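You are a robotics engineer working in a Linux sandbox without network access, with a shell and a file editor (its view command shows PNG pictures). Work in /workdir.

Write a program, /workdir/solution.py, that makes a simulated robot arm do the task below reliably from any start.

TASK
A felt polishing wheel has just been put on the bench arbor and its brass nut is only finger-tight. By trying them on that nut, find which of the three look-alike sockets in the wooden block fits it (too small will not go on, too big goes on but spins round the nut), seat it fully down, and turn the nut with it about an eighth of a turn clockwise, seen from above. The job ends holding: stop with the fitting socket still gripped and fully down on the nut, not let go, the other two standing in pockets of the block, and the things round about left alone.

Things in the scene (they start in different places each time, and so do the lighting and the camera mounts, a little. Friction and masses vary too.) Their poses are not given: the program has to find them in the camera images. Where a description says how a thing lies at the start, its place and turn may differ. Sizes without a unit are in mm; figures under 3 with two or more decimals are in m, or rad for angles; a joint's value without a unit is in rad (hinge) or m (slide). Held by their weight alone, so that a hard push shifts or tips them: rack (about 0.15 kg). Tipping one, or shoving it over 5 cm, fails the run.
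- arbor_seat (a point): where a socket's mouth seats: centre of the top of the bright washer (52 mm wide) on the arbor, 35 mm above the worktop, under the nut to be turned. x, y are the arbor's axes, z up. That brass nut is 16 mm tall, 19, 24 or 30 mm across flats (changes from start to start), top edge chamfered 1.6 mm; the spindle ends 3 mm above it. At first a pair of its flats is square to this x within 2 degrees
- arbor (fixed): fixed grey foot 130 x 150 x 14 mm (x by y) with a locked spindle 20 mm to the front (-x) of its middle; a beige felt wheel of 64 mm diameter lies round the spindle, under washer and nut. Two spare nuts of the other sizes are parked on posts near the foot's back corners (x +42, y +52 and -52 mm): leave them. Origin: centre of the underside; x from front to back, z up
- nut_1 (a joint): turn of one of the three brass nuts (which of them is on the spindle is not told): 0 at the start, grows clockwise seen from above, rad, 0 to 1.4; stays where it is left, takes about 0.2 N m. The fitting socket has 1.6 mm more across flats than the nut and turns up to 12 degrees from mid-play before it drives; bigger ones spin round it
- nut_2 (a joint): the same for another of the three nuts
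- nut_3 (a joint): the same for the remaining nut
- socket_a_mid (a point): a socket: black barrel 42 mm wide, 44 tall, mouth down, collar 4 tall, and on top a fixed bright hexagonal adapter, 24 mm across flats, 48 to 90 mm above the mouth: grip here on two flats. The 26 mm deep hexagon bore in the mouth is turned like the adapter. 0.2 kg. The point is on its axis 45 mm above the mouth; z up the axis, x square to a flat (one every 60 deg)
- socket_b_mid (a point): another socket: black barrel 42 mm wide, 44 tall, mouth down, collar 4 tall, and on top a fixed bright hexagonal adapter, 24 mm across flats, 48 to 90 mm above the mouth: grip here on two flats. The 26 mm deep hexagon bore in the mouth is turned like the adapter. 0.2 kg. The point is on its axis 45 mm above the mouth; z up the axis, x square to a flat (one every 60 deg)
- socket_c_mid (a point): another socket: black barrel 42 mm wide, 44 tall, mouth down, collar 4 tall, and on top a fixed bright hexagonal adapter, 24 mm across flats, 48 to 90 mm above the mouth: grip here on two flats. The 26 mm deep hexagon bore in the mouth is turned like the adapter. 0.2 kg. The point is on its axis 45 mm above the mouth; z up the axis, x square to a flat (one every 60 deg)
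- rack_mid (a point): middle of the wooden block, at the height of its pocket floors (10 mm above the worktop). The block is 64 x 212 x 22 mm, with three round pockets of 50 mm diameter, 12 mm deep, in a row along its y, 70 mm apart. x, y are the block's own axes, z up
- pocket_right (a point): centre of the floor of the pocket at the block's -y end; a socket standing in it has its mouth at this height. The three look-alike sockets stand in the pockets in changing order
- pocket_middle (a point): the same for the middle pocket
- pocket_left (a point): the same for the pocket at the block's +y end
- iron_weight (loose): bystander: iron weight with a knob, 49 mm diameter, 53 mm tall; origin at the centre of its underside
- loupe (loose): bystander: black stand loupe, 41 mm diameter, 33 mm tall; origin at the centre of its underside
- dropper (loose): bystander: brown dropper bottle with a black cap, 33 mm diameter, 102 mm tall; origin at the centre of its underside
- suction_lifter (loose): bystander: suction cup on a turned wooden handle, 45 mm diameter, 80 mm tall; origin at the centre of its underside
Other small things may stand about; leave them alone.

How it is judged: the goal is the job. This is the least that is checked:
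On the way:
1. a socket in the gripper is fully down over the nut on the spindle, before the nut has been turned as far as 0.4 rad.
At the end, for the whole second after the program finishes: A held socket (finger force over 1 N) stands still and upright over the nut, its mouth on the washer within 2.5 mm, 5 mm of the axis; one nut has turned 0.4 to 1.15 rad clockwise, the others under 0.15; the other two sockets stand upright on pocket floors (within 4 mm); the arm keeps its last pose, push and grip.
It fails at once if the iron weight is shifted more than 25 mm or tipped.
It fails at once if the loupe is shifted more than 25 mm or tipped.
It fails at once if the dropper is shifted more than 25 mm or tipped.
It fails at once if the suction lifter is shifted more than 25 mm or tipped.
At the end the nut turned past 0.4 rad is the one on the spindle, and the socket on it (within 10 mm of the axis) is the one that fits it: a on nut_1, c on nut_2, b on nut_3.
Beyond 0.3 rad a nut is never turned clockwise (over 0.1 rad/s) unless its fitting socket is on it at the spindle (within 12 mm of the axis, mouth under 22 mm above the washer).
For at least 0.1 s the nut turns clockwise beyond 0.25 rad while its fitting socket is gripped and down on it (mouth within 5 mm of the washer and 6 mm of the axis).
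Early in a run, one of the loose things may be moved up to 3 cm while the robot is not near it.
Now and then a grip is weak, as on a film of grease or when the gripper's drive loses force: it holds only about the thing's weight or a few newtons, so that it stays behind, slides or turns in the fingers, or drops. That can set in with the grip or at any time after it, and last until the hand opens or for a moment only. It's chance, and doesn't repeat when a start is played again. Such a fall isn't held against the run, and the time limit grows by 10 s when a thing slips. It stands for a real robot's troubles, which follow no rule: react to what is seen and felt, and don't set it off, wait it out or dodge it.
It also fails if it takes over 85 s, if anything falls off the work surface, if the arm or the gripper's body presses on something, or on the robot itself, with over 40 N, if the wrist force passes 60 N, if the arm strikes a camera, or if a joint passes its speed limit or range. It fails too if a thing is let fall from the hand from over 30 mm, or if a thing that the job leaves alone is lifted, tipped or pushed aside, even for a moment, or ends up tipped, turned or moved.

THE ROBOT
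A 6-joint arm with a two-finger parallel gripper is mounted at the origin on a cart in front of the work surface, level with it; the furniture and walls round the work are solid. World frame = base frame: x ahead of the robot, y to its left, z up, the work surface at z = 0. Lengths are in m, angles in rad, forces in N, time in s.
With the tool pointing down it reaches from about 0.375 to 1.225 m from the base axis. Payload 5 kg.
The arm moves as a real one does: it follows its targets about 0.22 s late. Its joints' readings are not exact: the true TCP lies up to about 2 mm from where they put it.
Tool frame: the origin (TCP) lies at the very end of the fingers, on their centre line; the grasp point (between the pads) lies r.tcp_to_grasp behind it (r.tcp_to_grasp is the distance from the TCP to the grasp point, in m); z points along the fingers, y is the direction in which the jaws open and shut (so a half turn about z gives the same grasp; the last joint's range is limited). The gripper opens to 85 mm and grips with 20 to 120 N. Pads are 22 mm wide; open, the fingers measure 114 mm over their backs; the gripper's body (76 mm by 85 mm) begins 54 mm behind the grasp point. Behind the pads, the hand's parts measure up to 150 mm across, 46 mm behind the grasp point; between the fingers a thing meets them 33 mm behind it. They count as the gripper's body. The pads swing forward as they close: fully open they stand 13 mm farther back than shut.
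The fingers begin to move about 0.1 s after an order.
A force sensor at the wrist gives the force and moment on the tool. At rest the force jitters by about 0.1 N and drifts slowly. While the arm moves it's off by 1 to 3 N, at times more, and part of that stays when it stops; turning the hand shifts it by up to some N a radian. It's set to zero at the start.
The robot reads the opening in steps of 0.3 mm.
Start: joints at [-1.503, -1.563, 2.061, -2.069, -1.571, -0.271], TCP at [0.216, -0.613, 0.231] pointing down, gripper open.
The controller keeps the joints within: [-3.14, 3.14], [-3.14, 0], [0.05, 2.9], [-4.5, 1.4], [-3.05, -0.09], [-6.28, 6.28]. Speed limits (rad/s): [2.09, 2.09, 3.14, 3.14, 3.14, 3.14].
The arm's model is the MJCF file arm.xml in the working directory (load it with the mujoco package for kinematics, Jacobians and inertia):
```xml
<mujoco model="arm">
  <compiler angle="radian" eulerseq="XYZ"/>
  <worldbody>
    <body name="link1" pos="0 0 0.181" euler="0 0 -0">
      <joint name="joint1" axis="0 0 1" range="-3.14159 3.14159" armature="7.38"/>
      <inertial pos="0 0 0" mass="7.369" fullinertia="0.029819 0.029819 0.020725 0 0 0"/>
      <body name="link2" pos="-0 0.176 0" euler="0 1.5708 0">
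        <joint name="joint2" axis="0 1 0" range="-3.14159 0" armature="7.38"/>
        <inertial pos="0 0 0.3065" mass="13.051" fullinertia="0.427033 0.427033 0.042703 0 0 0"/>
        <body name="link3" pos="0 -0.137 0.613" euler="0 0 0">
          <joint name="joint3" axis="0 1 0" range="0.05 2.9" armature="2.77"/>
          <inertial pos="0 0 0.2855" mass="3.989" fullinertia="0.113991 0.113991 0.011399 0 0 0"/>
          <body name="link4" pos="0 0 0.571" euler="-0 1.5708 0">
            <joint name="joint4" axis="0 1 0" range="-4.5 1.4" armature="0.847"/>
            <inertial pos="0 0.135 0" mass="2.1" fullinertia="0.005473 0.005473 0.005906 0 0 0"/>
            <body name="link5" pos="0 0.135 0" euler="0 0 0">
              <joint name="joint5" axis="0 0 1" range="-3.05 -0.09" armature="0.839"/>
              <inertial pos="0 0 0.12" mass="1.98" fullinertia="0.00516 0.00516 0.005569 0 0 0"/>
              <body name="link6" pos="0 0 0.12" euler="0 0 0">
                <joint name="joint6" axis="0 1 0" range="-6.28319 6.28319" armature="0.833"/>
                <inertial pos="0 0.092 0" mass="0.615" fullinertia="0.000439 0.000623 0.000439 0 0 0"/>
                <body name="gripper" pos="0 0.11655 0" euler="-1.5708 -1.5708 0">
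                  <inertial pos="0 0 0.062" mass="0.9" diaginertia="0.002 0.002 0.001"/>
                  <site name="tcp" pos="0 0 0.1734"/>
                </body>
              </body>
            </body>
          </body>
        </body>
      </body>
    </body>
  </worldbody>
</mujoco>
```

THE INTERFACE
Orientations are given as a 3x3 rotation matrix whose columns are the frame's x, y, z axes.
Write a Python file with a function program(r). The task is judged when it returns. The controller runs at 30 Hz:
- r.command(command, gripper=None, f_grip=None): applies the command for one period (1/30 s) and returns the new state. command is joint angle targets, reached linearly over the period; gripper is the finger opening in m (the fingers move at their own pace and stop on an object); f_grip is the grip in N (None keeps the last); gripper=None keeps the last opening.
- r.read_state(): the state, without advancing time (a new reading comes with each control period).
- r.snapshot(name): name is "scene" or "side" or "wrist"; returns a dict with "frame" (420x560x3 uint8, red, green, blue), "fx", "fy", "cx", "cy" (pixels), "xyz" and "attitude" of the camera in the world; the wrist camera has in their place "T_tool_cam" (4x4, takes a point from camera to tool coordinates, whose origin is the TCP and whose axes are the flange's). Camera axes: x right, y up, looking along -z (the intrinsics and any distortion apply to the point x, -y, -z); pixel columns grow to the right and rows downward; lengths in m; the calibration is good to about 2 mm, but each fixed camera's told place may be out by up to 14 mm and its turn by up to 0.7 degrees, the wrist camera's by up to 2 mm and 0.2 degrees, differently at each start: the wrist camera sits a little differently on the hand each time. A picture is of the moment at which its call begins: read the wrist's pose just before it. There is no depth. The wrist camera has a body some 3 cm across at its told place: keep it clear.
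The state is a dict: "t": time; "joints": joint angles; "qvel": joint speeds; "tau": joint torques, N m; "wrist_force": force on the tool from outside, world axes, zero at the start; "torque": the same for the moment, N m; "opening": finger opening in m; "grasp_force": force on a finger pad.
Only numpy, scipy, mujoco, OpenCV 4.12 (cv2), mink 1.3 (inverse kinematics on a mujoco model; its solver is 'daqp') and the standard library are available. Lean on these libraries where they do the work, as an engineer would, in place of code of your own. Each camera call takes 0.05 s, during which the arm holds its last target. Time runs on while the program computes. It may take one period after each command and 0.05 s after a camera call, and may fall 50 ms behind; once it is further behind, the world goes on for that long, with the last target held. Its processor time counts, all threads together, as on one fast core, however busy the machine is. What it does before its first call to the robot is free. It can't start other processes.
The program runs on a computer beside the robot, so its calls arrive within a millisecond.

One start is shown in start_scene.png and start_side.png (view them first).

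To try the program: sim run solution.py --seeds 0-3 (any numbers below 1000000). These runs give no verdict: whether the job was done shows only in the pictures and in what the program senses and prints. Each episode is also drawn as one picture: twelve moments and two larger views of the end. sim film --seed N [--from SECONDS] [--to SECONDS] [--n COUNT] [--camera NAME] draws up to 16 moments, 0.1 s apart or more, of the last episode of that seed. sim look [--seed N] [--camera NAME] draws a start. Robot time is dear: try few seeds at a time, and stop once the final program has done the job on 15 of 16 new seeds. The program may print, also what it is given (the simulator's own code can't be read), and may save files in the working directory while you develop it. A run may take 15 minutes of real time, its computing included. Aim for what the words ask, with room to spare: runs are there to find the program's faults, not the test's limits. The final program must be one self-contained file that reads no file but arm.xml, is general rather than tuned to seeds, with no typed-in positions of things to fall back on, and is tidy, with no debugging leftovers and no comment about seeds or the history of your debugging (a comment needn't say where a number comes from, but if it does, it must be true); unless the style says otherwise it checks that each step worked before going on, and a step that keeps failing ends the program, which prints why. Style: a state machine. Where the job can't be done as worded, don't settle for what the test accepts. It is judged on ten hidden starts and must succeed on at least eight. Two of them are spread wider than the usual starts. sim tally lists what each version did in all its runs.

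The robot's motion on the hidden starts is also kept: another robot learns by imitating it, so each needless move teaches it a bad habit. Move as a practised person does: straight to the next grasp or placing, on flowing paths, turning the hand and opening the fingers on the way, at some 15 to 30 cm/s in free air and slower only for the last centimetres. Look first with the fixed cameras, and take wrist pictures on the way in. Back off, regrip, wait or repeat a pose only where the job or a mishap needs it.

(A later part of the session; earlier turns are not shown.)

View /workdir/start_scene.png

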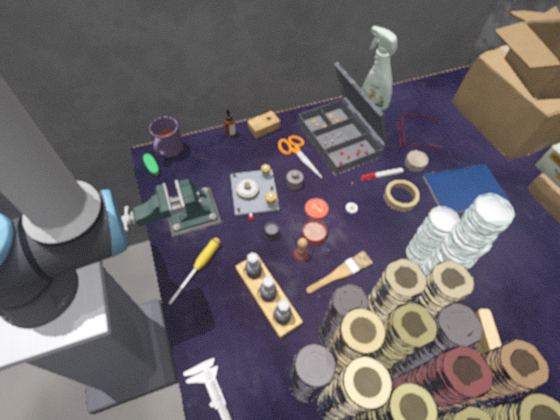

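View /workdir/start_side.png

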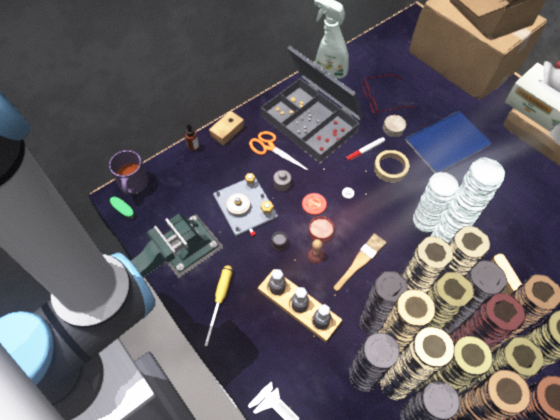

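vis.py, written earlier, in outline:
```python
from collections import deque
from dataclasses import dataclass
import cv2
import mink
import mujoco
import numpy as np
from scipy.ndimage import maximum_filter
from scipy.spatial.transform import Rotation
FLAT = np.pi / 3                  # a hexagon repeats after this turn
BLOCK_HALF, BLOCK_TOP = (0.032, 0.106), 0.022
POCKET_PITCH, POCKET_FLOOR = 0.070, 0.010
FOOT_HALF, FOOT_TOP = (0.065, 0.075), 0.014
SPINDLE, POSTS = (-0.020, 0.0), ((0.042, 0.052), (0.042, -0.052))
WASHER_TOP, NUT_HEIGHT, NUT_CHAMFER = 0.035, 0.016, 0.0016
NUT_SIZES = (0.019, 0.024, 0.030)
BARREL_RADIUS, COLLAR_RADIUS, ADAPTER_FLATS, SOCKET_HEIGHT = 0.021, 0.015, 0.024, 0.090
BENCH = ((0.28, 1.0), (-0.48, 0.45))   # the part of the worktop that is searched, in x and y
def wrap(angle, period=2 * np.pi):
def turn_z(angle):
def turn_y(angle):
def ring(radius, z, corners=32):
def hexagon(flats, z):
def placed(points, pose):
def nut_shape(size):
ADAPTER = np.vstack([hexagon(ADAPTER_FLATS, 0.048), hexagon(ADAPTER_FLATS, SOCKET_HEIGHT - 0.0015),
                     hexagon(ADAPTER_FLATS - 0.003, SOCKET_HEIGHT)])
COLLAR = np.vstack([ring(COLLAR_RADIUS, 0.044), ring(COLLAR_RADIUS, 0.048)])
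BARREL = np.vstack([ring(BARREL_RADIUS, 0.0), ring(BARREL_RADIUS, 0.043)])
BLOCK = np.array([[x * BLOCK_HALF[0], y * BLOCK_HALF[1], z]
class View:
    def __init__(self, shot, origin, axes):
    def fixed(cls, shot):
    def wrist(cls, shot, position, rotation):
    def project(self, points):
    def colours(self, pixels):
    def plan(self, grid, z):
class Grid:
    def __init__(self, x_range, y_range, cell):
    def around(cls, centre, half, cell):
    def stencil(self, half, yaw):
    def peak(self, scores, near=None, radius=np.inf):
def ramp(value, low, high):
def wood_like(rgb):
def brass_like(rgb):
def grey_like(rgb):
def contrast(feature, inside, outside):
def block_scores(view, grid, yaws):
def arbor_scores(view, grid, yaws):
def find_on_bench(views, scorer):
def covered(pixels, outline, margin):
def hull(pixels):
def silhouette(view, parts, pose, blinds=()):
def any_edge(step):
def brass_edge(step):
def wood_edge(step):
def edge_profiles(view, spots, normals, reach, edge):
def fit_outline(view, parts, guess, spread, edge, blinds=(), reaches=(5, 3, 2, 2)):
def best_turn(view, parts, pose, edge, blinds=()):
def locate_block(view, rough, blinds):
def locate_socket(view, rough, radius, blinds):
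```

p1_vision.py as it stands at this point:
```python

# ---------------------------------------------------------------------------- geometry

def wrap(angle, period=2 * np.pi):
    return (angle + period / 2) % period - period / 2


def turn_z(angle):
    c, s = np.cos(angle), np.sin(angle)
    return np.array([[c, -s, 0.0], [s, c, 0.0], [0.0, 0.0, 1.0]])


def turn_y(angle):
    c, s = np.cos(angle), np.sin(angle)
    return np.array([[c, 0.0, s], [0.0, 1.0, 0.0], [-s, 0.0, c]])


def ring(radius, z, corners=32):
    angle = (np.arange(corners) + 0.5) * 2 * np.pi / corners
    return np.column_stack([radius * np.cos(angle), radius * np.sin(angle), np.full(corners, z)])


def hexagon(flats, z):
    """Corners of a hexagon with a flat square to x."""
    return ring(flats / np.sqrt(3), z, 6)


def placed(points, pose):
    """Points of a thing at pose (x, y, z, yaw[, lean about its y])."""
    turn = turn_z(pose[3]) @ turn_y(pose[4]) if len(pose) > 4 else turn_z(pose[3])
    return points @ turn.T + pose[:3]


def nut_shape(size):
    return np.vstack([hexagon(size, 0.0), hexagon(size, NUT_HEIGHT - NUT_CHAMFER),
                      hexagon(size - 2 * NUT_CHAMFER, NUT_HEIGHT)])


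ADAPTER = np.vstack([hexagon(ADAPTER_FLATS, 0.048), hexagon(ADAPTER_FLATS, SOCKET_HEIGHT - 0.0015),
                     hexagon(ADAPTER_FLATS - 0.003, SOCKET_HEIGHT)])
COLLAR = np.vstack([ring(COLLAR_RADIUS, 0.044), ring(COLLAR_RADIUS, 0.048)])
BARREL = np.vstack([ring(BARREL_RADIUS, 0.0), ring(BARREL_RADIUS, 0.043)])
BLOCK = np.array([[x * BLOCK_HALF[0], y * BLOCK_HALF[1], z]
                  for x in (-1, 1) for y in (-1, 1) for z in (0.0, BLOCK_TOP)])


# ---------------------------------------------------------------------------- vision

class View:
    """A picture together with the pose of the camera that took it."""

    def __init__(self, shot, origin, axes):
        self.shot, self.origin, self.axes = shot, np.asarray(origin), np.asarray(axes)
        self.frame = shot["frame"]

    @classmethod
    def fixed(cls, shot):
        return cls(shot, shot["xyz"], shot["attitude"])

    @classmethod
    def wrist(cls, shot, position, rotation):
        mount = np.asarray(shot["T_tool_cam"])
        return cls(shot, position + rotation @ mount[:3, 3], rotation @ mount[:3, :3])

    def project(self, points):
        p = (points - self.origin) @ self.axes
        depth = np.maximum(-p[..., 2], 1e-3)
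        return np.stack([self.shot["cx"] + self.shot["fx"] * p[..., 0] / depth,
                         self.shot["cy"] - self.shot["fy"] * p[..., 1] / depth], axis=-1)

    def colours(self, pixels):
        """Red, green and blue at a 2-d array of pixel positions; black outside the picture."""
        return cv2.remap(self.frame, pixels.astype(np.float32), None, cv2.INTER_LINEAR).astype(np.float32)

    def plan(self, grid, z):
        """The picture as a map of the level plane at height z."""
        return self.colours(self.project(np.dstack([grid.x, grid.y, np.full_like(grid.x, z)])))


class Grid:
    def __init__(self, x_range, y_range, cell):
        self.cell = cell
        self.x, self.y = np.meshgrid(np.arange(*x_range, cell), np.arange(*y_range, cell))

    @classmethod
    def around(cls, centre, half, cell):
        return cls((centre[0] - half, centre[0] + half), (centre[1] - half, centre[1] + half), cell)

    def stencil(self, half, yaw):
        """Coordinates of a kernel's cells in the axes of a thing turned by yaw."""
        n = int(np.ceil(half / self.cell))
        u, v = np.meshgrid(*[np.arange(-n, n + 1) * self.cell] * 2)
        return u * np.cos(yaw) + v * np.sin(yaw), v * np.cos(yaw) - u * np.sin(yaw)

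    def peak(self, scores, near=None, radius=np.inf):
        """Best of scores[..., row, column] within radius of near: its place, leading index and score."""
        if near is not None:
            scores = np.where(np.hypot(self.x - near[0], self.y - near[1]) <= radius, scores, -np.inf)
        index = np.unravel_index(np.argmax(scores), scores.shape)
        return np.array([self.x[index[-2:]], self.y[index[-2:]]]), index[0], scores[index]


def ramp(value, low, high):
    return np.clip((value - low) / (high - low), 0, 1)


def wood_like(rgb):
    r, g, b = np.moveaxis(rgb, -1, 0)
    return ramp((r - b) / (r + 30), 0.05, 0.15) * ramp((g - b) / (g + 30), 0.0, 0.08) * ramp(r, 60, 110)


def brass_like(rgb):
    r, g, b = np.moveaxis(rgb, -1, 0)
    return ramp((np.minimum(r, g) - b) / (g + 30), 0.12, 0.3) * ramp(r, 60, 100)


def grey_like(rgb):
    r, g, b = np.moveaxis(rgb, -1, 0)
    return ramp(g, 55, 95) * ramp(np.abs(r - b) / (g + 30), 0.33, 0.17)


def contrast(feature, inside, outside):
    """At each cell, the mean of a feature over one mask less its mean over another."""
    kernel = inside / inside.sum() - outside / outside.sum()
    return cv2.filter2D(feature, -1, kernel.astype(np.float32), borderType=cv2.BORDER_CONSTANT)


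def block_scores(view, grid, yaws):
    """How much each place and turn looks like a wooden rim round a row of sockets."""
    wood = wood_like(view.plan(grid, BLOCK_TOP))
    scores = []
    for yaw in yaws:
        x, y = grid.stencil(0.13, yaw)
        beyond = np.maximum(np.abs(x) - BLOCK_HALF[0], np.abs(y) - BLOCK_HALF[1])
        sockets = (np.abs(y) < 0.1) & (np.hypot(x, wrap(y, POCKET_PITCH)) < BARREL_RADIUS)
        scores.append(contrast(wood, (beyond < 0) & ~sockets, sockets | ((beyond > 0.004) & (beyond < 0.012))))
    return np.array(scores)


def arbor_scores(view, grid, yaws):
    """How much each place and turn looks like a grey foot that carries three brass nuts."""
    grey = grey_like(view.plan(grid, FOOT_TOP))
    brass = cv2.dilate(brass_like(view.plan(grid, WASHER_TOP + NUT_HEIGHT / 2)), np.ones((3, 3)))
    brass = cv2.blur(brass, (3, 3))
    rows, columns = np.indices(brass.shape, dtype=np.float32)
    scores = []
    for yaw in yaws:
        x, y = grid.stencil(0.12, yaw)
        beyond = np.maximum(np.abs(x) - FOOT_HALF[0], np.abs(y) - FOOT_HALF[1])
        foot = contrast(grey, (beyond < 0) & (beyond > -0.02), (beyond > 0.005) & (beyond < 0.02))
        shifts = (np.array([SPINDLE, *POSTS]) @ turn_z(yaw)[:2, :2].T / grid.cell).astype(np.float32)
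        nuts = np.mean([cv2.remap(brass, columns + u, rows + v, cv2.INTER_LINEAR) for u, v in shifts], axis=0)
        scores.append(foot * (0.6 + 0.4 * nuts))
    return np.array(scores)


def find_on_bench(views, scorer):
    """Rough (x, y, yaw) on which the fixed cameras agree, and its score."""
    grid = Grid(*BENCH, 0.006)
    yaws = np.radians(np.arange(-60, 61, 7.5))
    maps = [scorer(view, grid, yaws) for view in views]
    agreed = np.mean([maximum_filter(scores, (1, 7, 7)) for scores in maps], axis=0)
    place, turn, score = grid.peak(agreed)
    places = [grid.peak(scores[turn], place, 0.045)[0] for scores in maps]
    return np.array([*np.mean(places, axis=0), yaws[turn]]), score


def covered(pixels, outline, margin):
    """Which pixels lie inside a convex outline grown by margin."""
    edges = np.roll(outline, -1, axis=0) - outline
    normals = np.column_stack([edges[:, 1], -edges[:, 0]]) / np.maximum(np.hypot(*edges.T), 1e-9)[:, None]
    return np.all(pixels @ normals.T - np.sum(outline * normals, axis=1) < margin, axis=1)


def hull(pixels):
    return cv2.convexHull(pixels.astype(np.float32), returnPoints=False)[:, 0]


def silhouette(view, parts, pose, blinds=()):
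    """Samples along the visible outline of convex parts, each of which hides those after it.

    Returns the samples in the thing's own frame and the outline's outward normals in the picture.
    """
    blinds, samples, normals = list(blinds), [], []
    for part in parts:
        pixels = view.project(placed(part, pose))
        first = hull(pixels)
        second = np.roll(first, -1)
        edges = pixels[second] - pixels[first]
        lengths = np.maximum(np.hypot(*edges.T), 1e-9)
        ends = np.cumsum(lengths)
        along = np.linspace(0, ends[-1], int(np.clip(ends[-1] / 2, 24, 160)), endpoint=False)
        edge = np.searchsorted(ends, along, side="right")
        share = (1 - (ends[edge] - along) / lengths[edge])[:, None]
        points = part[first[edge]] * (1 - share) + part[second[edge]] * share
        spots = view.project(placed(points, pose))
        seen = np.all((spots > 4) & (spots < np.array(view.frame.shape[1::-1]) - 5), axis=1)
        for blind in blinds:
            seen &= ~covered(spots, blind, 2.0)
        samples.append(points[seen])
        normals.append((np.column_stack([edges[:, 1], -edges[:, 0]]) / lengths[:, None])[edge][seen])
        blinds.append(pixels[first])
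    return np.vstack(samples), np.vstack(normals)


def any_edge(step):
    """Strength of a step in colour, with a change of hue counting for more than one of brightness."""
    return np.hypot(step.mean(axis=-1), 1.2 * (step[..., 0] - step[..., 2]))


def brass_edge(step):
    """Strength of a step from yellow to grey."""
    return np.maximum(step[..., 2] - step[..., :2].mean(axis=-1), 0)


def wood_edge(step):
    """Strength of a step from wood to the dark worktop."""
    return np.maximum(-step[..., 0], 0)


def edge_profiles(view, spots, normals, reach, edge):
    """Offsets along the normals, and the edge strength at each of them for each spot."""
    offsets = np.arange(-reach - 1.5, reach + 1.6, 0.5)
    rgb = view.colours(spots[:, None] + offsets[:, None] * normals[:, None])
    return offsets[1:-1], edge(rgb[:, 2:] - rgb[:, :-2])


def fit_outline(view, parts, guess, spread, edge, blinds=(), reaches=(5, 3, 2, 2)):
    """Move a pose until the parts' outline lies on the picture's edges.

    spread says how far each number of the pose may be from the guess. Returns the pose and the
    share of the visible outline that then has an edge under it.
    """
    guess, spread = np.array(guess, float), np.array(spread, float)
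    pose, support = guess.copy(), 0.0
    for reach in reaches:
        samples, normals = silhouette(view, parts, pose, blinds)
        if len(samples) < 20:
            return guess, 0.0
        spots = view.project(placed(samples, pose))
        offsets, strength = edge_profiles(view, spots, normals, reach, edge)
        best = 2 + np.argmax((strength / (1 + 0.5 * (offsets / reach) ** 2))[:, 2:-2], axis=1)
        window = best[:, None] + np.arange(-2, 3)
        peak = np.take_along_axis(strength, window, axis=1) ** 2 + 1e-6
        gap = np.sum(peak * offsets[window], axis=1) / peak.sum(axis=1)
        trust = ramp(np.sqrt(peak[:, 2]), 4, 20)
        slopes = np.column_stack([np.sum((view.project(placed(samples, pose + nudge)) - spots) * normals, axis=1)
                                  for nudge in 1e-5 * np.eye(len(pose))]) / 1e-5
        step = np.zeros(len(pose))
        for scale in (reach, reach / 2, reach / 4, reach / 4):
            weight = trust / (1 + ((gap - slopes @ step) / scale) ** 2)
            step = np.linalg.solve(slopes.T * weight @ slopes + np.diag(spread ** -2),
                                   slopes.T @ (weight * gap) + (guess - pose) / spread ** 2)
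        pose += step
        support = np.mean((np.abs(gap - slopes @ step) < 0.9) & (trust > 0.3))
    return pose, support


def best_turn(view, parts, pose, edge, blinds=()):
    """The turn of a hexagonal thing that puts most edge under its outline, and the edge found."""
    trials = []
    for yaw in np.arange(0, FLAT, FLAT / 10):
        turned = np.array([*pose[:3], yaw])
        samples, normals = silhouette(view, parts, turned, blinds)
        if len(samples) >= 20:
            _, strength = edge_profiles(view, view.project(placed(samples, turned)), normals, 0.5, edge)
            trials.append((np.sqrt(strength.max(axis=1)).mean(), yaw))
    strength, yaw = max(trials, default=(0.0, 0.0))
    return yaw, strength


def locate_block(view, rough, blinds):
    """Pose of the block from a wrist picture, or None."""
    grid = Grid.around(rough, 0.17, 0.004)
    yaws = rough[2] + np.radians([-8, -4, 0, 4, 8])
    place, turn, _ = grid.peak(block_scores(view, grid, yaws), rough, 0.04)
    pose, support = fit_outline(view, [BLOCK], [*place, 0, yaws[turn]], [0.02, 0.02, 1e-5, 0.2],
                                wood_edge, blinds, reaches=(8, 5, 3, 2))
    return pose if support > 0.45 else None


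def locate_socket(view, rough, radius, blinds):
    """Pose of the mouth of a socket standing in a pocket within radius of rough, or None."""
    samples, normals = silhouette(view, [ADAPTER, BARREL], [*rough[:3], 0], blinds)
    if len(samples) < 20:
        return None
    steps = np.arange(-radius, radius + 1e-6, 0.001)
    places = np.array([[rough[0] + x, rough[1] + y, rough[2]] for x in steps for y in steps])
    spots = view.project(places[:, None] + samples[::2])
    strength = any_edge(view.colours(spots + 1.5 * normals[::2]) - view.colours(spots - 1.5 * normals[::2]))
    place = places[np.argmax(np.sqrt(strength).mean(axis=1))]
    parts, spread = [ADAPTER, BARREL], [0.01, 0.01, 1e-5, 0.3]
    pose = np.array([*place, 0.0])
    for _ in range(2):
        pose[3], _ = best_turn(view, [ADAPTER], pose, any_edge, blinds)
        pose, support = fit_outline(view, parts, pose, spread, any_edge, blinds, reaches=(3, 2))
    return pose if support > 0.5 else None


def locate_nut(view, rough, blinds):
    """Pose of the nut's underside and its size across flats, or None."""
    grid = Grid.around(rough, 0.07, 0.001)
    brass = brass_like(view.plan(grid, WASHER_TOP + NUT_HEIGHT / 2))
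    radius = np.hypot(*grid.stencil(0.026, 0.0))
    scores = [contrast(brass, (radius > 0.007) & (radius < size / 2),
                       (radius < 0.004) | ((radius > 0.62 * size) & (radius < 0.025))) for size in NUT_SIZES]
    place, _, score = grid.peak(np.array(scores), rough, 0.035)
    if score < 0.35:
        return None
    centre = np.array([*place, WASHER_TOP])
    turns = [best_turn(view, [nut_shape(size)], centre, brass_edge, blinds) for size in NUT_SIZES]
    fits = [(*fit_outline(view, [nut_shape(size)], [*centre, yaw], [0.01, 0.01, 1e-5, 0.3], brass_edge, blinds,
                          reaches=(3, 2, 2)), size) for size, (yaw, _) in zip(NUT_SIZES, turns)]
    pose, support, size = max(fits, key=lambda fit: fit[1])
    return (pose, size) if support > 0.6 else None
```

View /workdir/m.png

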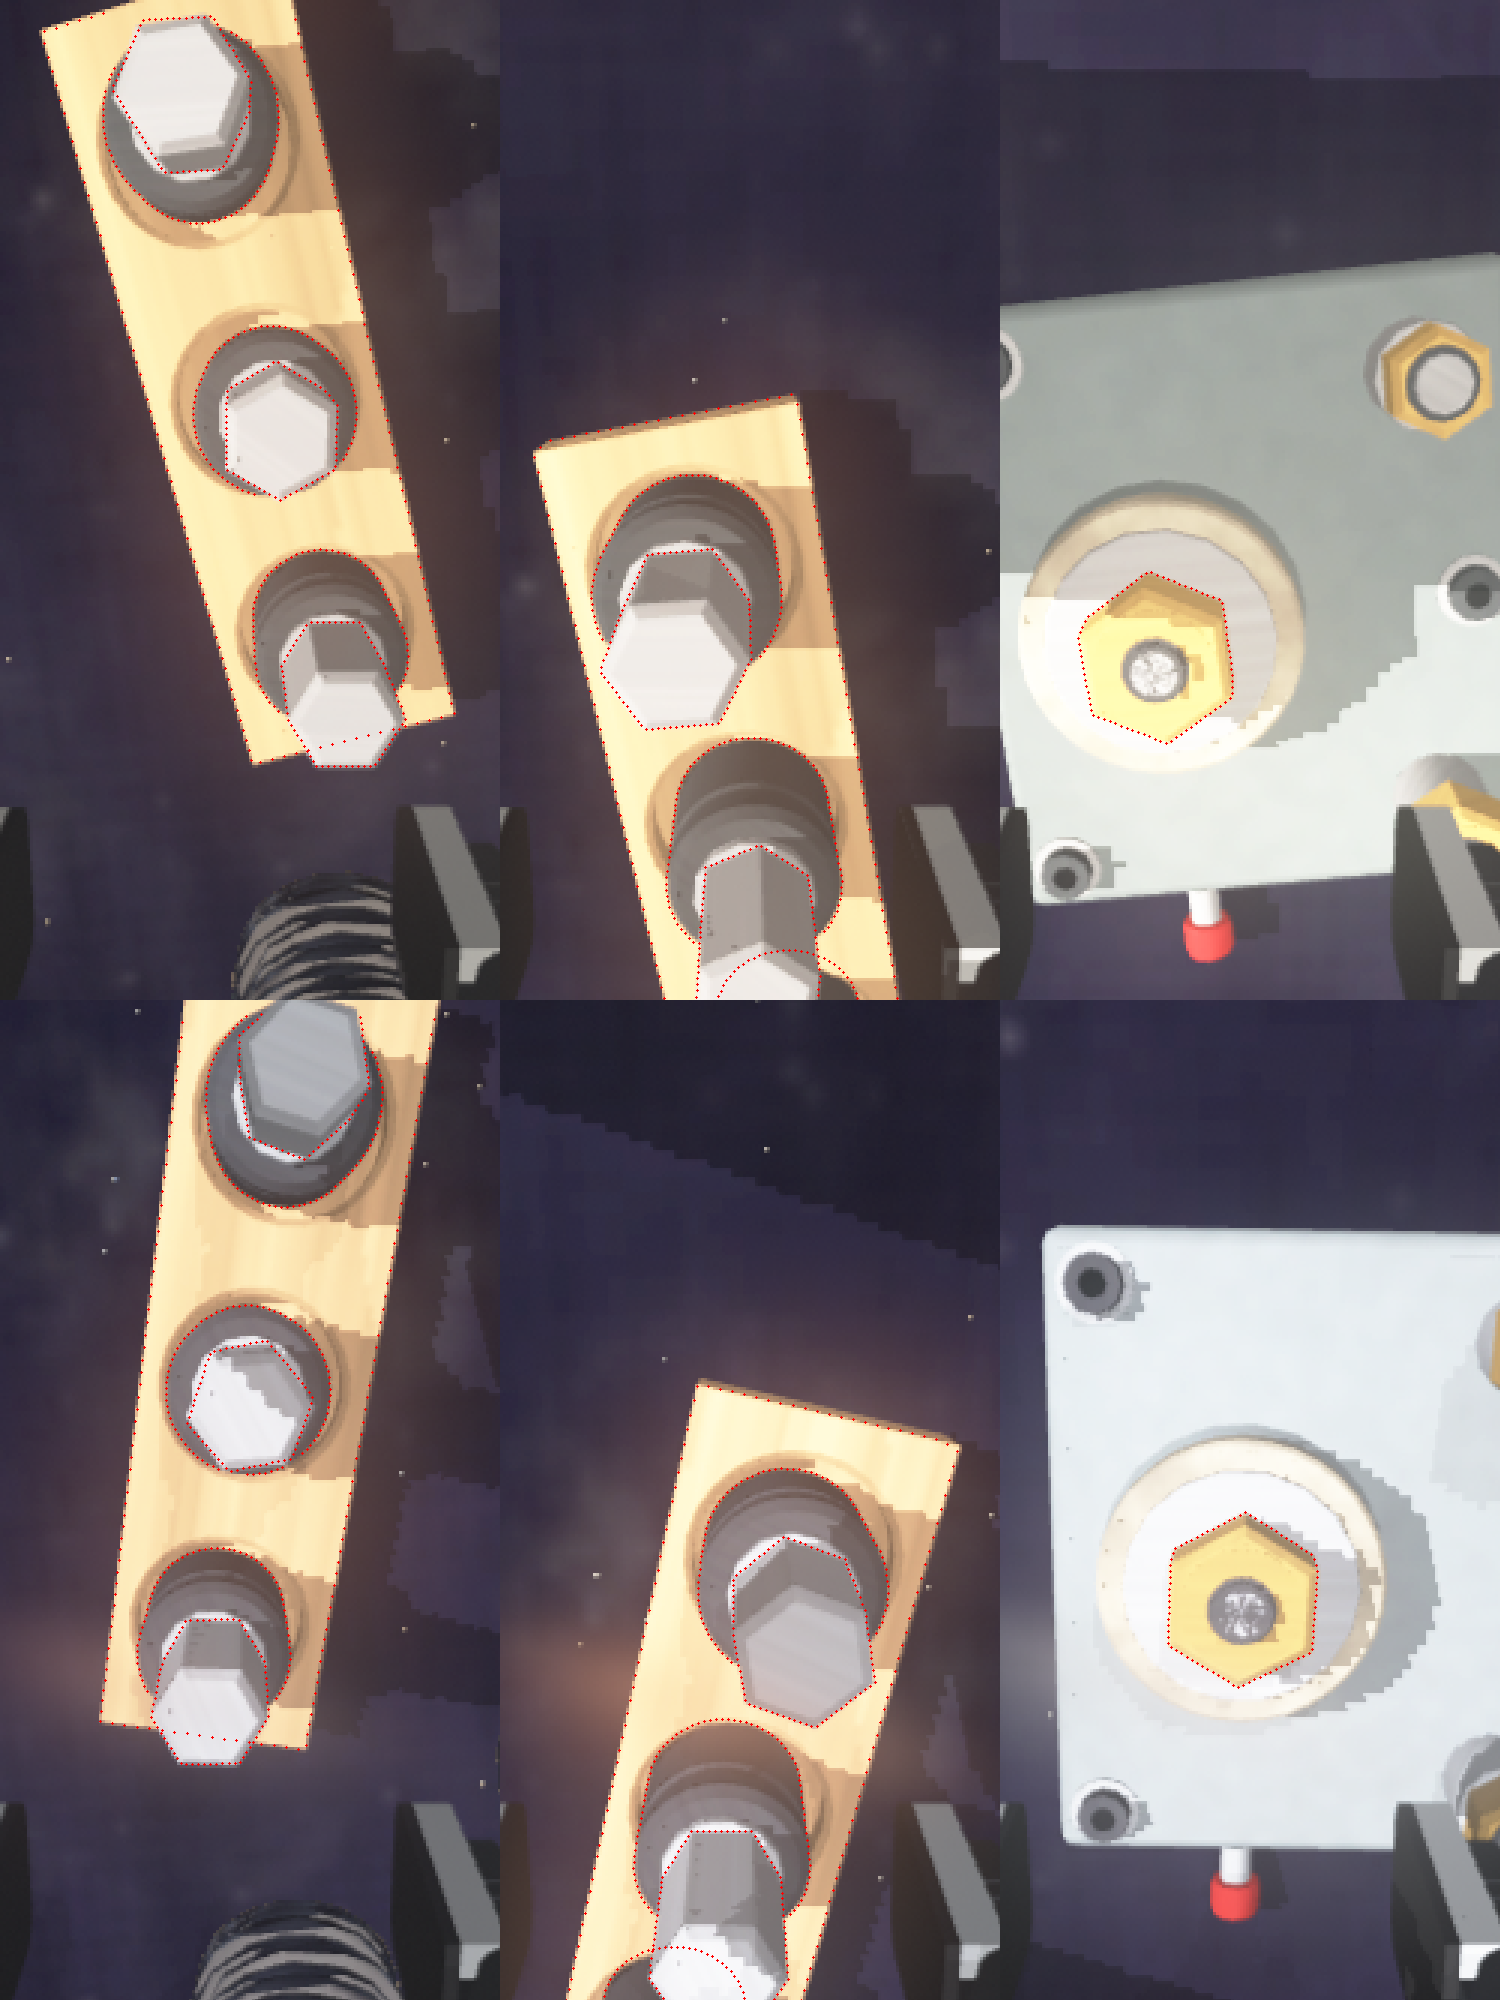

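```bash
cd /workdir; cat > tv2.py <<'E'
from vis import *
import vis,pickle,glob,time
np.set_printoptions(precision=1,suppress=True,linewidth=200)
def cap(c): return np.vstack([hexagon(.024,.09-c),hexagon(.024-2*c,.09)])
def collar(r): return np.vstack([ring(r,.044),ring(r,.048)])
def stem(r): return np.vstack([collar(r),hexagon(.024,.0885)])
V={'cap,stem':[cap(.0015),stem(.0155),BARREL],'cap,ad,col':[cap(.0015),ADAPTER,collar(.0155),BARREL],'cap,col':[cap(.0015),collar(.0155),BARREL],'cap,col15':[cap(.0015),collar(.015),BARREL],'cap,col16':[cap(.0015),collar(.016),BARREL]}
for f in sorted(glob.glob('d/w_*')):
    d=pickle.load(open(f,'rb'));vs=[View.fixed(c) for c in d['cams'].values()]
    rk,_=find_on_bench(vs,block_scores)
    W=[View.wrist(sh,x,R) for s,(x,R),sh in d['pics'][1:5]]
    b=locate_block(W[1],rk,())
    for k in (1,0,-1):
        p0=locate_socket(W[2],placed(np.array([0,k*.07,.01]),b),.005,())
        for n,parts in V.items():
            o=[]
            for v in W:
                p=p0.copy();p[3],_=best_turn(v,parts[:1],p,any_edge)
                p,s=fit_outline(v,parts,p,[.01,.01,1e-5,.3],any_edge,reaches=(3,2,2));o.append((np.degrees(p[3])%60,s*100))
            print(k,n.ljust(12),*np.array(o).T)
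E
python tv2.py
```

```text
1 cap,stem     [33.8 34.4 34.7 34.5] [66.9 75.6 76.9 72.3]
1 cap,ad,col   [34.2 34.  34.8 34.6] [71.1 78.3 76.5 77.2]
1 cap,col      [33.6 34.4 34.8 34.5] [65.9 76.8 76.5 75.3]
1 cap,col15    [33.7 34.4 34.8 34.4] [74.2 79.4 81.  76. ]
1 cap,col16    [33.7 34.3 34.8 34.5] [68.7 76.7 72.5 74.5]
0 cap,stem     [55.2 55.1 55.2 55.2] [79.1 74.  75.  70.4]
0 cap,ad,col   [54.9 55.3 55.  55. ] [78.3 74.2 75.4 75.4]
0 cap,col      [55.2 55.2 55.1 54.7] [79.7 74.9 76.9 68.4]
0 cap,col15    [55.1 55.  55.2 54.8] [87.2 82.4 81.3 70.6]
0 cap,col16    [55.2 54.8 55.  54.7] [76.1 72.8 76.1 67.6]
-1 cap,stem     [25.7 26.  25.5 11.2] [75.6 75.2 69.9 38.2]
-1 cap,ad,col   [26.  26.3 25.5 25. ] [72.3 76.3 77.1 45.9]
-1 cap,col      [25.7 26.  26.1 18.4] [76.2 76.7 69.8 36. ]
-1 cap,col15    [25.6 26.  26.1  9.3] [81.  82.  71.7 35.1]
-1 cap,col16    [25.7 26.1 26.2 11.3] [76.5 77.  68.9 40.6]
1 cap,stem     [ 0.  22.9 23.  22.9] [ 0.  67.7 78.9 73.4]
1 cap,ad,col   [ 0.  23.4 23.  23.1] [ 0.  72.8 79.4 72.4]
1 cap,col      [ 0.  23.  23.  23.1] [ 0.  70.7 79.4 75.5]
1 cap,col15    [ 0.  23.1 23.  23.1] [ 0.  74.5 86.6 79.4]
1 cap,col16    [ 0.  22.9 23.  23.2] [ 0.  72.8 74.6 74.2]
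0 cap,stem     [11.7 11.4 11.4 11.3] [74.6 79.4 73.3 66.5]
0 cap,ad,col   [11.7 11.5 11.7 12. ] [73.3 80.3 72.5 71.6]
0 cap,col      [11.6 11.5 11.6 12.1] [73.5 79.4 75.3 66.8]
0 cap,col15    [11.6 11.2 11.8 12.1] [79.7 91.9 80.1 70.9]
0 cap,col16    [11.8 11.5 11.5 12.1] [74.2 79.  75.  68.4]
-1 cap,stem     [58.2 57.7 57.4 44.6] [75.5 75.9 73.4 45.6]
-1 cap,ad,col   [58.3 57.6 57.4  0.8] [71.4 69.5 70.8 40.2]
-1 cap,col      [58.2 57.7 57.5 54.4] [76.  76.5 74.3 44.4]
-1 cap,col15    [58.2 57.6 57.5 55.2] [82.9 80.6 77.5 46.1]
-1 cap,col16    [58.3 57.7 57.6 51.1] [75.2 77.2 73.9 41. ]
1 cap,stem     [56.2  7.8  9.5  9.5] [66.7 66.7 78.  76.1]
1 cap,ad,col   [8.6 8.6 9.4 9.3] [69.1 72.3 78.5 75.9]
1 cap,col      [55.9  7.8  9.4  9.5] [66.2 68.  78.5 77.2]
1 cap,col15    [56.2  8.1  9.5  9.5] [70.3 73.5 84.  80. ]
1 cap,col16    [57.9  8.3  9.5  9.5] [65.2 69.5 76.1 76.8]
0 cap,stem     [29.9 33.4 29.5 30. ] [76.1 66.7 74.9 66.7]
0 cap,ad,col   [29.2 31.9 29.4 29.2] [77.7 69.1 79.7 76. ]
0 cap,col      [29.3 32.5 29.5 29.5] [77.2 67.8 78.5 67.5]
0 cap,col15    [29.3 31.7 29.6 30. ] [84.  76.6 81.3 66.3]
0 cap,col16    [29.8 32.6 29.4 29.9] [72.9 66.5 78.2 65.6]
-1 cap,stem     [23.6 23.6 23.8 54.7] [75.3 72.7 75.3 44. ]
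-1 cap,ad,col   [23.6 23.3 23.3 21.1] [75.6 78.4 81.8 52.2]
-1 cap,col      [23.6 23.9 23.7 17.7] [77.4 75.6 75.3 36. ]
-1 cap,col15    [23.6 23.8 23.7 31.1] [82.6 80.2 77.8 38.7]
-1 cap,col16    [23.7 23.6 23.8 27.3] [76.4 74.5 74.3 34.8]
```

```bash
cd /workdir; python - <<'E'
s=open('p1_vision.py').read()
a=s.index('ADAPTER = ');b=s.index('COLLAR = ')
s=s[:a]+'''CAP = np.vstack([hexagon(ADAPTER_FLATS, SOCKET_HEIGHT - 0.0015), hexagon(ADAPTER_FLATS - 0.003, SOCKET_HEIGHT)])
ADAPTER = np.vstack([hexagon(ADAPTER_FLATS, 0.048), CAP])
'''+s[b:]
s=s.replace("BLOCK = np.array([[x","SOCKET = [CAP, ADAPTER, COLLAR, BARREL]\nBLOCK = np.array([[x")
s=s.replace("parts, spread = [ADAPTER, BARREL], [0.01, 0.01, 1e-5, 0.3]\n    pose","pose").replace("best_turn(view, [ADAPTER], pose","best_turn(view, [CAP], pose").replace("fit_outline(view, parts, pose, spread, any_edge, blinds, reaches=(3, 2))","fit_outline(view, SOCKET, pose, [0.01, 0.01, 1e-5, 0.3], any_edge, blinds, reaches=(3, 2))")
open('p1_vision.py','w').write(s)
E
cat > p2_arm.py <<'E'

# ---------------------------------------------------------------------------- the arm

PERIOD = 1 / 30
POINTING_DOWN = np.diag([1.0, -1.0, -1.0])


def hand_rotation(pose):
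    return turn_z(pose[3]) @ turn_y(pose[4]) @ POINTING_DOWN


@dataclass
class Stroke:
    """A smooth change of pose that speeds up, cruises and slows down. Strokes may overlap."""
    change: np.ndarray
    start: float
    duration: float

    def done(self, time):
        rise = min(0.45, self.duration / 2)
        t = np.clip(time - self.start, 0, self.duration)

        def covered_by(t):
            return t - rise / 2 if t > rise else (t - rise / np.pi * np.sin(np.pi * t / rise)) / 2

        whole = self.duration - rise
        return covered_by(t) / whole if t < self.duration / 2 else 1 - covered_by(self.duration - t) / whole


class Arm:
    """Drives the hand through poses (x, y, z, yaw, lean) and keeps its latest readings."""

    def __init__(self, robot):
        self.robot = robot
        model = mujoco.MjModel.from_xml_path("arm.xml")
        self.planned, self.measured = mink.Configuration(model), mink.Configuration(model)
        self.task = mink.FrameTask("tcp", "site", position_cost=1.0, orientation_cost=1.0)
        self.opening, self.grip = None, None
        self.clock, self.strokes = 0.0, []
        self.wrenches = deque(maxlen=60)
        self.read(robot.read_state())
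        self.planned.update(self.state["joints"])
        self.base = self.pose.copy()

    def read(self, state):
        self.state = state
        self.measured.update(state["joints"])
        tcp = self.measured.get_transform_frame_to_world("tcp", "site")
        self.position, self.rotation = tcp.translation().copy(), tcp.rotation().as_matrix()
        jaw = self.rotation[:, 1]
        lean = np.arctan2(-self.rotation[2, 0], -self.rotation[2, 2])
        self.pose = np.array([*self.position, np.arctan2(jaw[0], -jaw[1]), lean])
        self.wrenches.append(np.concatenate([state["wrist_force"], state["torque"]]))

    def wrench(self, count):
        """Force and moment on the tool, averaged over the last few readings."""
        return np.mean(list(self.wrenches)[-count:], axis=0)

    @property
    def target(self):
        return self.base + sum(stroke.change * stroke.done(self.clock) for stroke in self.strokes)

    @property
    def goal(self):
        return self.base + sum(stroke.change for stroke in self.strokes)

    @property
    def time_left(self):
        return max([stroke.start + stroke.duration - self.clock for stroke in self.strokes], default=0.0)

    def head_for(self, xy=None, z=None, yaw=None, lean=None, speed=0.28, delay=0.0, least=0.4):
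        """Add a stroke that brings the given coordinates of the goal to new values. Returns its duration."""
        goal = self.goal
        wanted = [*((None, None) if xy is None else xy), z, yaw, lean]
        change = np.array([0.0 if value is None else value - now for value, now in zip(wanted, goal)])
        cruise = max(np.linalg.norm(change[:3]) / speed, np.abs(change[3:]).max() / 1.4)
        duration = max(least, cruise + min(0.45, max(cruise, np.sqrt(0.3 * cruise))))
        self.strokes.append(Stroke(change, self.clock + delay, duration))
        return duration

    def step(self, velocity=0.0):
        """One control period along the strokes, with an extra velocity laid over them."""
        self.clock += PERIOD
        self.base = self.base + np.asarray(velocity) * PERIOD
        for stroke in self.strokes:
            if self.clock >= stroke.start + stroke.duration:
                self.base = self.base + stroke.change
        self.strokes = [stroke for stroke in self.strokes if self.clock < stroke.start + stroke.duration]
        target = self.target
        self.task.set_target(mink.SE3.from_rotation_and_translation(
            mink.SO3.from_matrix(hand_rotation(target)), target[:3]))
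        for _ in range(2):
            self.planned.integrate_inplace(mink.solve_ik(self.planned, [self.task], 1.0, "daqp", 1e-8), 1.0)
        self.read(self.robot.command(self.planned.q, self.opening, self.grip))

    def run(self, seconds):
        for _ in range(round(seconds / PERIOD)):
            self.step()

    def run_until(self, reached, patience=0.6):
        """Go on until reached() holds, or until the strokes have been over for a while."""
        while not reached():
            if not self.strokes:
                patience -= PERIOD
                if patience < 0:
                    return False
            self.step()
        return True

    def look(self):
        return View.wrist(self.robot.snapshot("wrist"), self.position, self.rotation)

E
cat > exp.py <<'E'
def program(r):
    arm=Arm(r);vs=[View.fixed(r.snapshot(n)) for n in('scene','side')]
    rk,_=find_on_bench(vs,block_scores);ab,_=find_on_bench(vs,arbor_scores)
    nut=ab[:2]+turn_z(ab[2])[:2,:2]@SPINDLE
    pk=placed(np.array([0,.07,.01]),[*rk[:2],0,rk[2]])
    arm.opening=.05;arm.grip=40
    T=arm.head_for(xy=pk[:2]);arm.head_for(yaw=np.pi/2,least=T-.4)
    arm.run_until(lambda:np.linalg.norm(arm.position[:2]-pk[:2])<.085)
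    v=arm.look();b=locate_block(v,rk,());pk=placed(np.array([0,.07,.01]),b);p=locate_socket(v,pk,.004,());print(b,p)
    y0=np.pi/2+ab[2]
    gy=lambda p:y0+wrap(p[3]+np.pi/2-y0,FLAT)
    arm.head_for(xy=p[:2],yaw=gy(p));arm.head_for(z=.0625,speed=.2)
    arm.run_until(lambda:arm.position[2]<.17)
    p=locate_socket(arm.look(),p,.002,());print(p);arm.head_for(xy=p[:2],yaw=gy(p))
    arm.run_until(lambda:arm.position[2]<.065);arm.look()
    arm.opening=0;arm.run(.7);arm.look();zg=arm.position[2];hang=zg-.01
    arm.head_for(z=.115+hang);arm.head_for(xy=nut,yaw=y0,delay=.45)
    arm.run_until(lambda:arm.position[2]>.11);arm.look()
    arm.run_until(lambda:np.linalg.norm(arm.position[:2]-nut)<.085)
    n,size=locate_nut(arm.look(),nut,());print(n,size)
    arm.head_for(xy=n[:2],yaw=y0+wrap(n[3]+np.pi/2-y0,FLAT));arm.head_for(z=.057+hang,speed=.15,delay=.1)
    arm.run_until(lambda:arm.position[2]<.1+hang);arm.look()
    arm.run_until(lambda:arm.position[2]<.058+hang);arm.look();arm.run(.2)
    w0=arm.wrench(5)
    while arm.wrench(1)[2]-w0[2]<3 and arm.position[2]>hang+.03: arm.step([0,0,-.01,0,0])
    print('contact',arm.state['t'],arm.position[2]-hang,arm.target[2]-hang)
    arm.base[2]=arm.position[2];arm.run(.7);arm.look()
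    if arm.position[2]-hang<.04:
        arm.head_for(yaw=arm.goal[3]-.9,least=2);arm.run(2.4);arm.look()
E
cat > rec.py <<'E'

_program=program
def program(r):
    import pickle,os,traceback
    L=dict(log=[],pics=[])
    class R:
        tcp_to_grasp=r.tcp_to_grasp
        def read_state(s): s.s=r.read_state();return s.s
        def command(s,q,g=None,f=None): s.s=r.command(q,g,f);L['log'].append((np.array(q),g,f,s.s));return s.s
        def snapshot(s,n): o=r.snapshot(n);L['pics'].append((n,getattr(s,'s',None),o));return o
    try: _program(R())
    except Exception: traceback.print_exc();print(traceback.format_exc())
    finally:
        name='d/r_%.5f.pkl'%L['pics'][0][2]['xyz'][0];pickle.dump(L,open(name,'wb'));print('saved',name)
E
cat p0_head.py p1_vision.py p2_arm.py exp.py rec.py > dev.py; sim run dev.py --seeds 1,106,111,123
cat > tools.py <<'E'
from vis import *
import pickle,glob,sys,matplotlib
np.set_printoptions(precision=4,suppress=True,linewidth=200)
m=mujoco.MjModel.from_xml_path('arm.xml');D=mujoco.MjData(m)
def fk(q):
    D.qpos[:]=q;mujoco.mj_kinematics(m,D);return D.site_xpos[0].copy(),D.site_xmat[0].reshape(3,3).copy()
def pose(q):
    x,R=fk(q);return np.r_[x,np.arctan2(R[0,1],-R[1,1])]
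E
cat p0_head.py p1_vision.py > vis.py; python tools.py
```

```text
seed 1: ran (15.28 s, 0.05 s of it while the program computed)
  peaks (forces smoothed over 0.04 s; joint_speed as a share of its limit): {'wrist_N': 19.51, 'joint_speed': 0.3}
  printed:
    [ 5.87117421e-01 -8.11996611e-02  3.68934894e-07 -1.03504909e-01] [ 0.59410496 -0.01340473  0.01000038  0.13412108]
    [ 0.59410293 -0.01398755  0.01000019  0.13612883]
    [0.54146349 0.25113656 0.03500001 0.26908149] 0.024
    contact 10.7833 0.03488546783976978 0.03233333333333297
    saved d/r_0.43661.pkl
seed 106: ran (15.03 s, 0.1 s of it while the program computed)
  peaks (forces smoothed over 0.04 s; joint_speed as a share of its limit): {'wrist_N': 11.65, 'joint_speed': 0.32}
  printed:
    [ 5.57109063e-01 -2.25422365e-01  2.87018089e-07 -2.23861752e-01] [ 0.57106813 -0.15764228  0.01000036  0.14950155]
    [ 0.57088094 -0.15797123  0.01000008  0.1706678 ]
    [ 0.55955305  0.17355547  0.03500001 -0.04192559] 0.03
    contact 10.5333 0.03498977547639872 0.03299999999999965
    saved d/r_0.43624.pkl
seed 111: ran (10.72 s, 0.07 s of it while the program computed)
  peaks (forces smoothed over 0.04 s; joint_speed as a share of its limit): {'wrist_N': 15.55, 'joint_speed': 0.39}
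  printed:
    [ 5.45781948e-01 -2.38897978e-01  3.69236309e-07  1.85261555e-01] [ 0.53224412 -0.16898751  0.01000032  0.6040875 ]
    [ 0.53260906 -0.1691933   0.01000014  0.60281856]
    [0.58146678 0.09099187 0.03500001 0.12977573] 0.03
    contact 8.675 0.04981720821339224 0.04766666666666653
    saved d/r_0.41347.pkl
seed 123: ran (15.07 s, 0.07 s of it while the program computed)
  peaks (forces smoothed over 0.04 s; joint_speed as a share of its limit): {'wrist_N': 13.55, 'joint_speed': 0.38}
  printed:
    [ 5.46421620e-01 -9.57101846e-02  3.52191748e-07 -1.60731566e-01] [ 0.55919613 -0.02576997  0.01000041  0.43685366]
    [ 0.55902485 -0.02621593  0.01000065  0.4032906 ]
    [0.581946   0.22819598 0.035      0.85391931] 0.024
    contact 10.575 0.035091271805759404 0.03299999999999965
    saved d/r_0.39895.pkl
seed 1 drawn, picture: /workdir/pics/film_9_1.png
seed 106 drawn, picture: /workdir/pics/film_9_106.png
seed 111 drawn, picture: /workdir/pics/film_9_111.png
seed 123 drawn, picture: /workdir/pics/film_9_123.png
4 run
Traceback (most recent call last):
  File "/workdir/tools.py", line 2, in <module>
    import pickle,glob,sys,matplotlib
ModuleNotFoundError: No module named 'matplotlib'
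```

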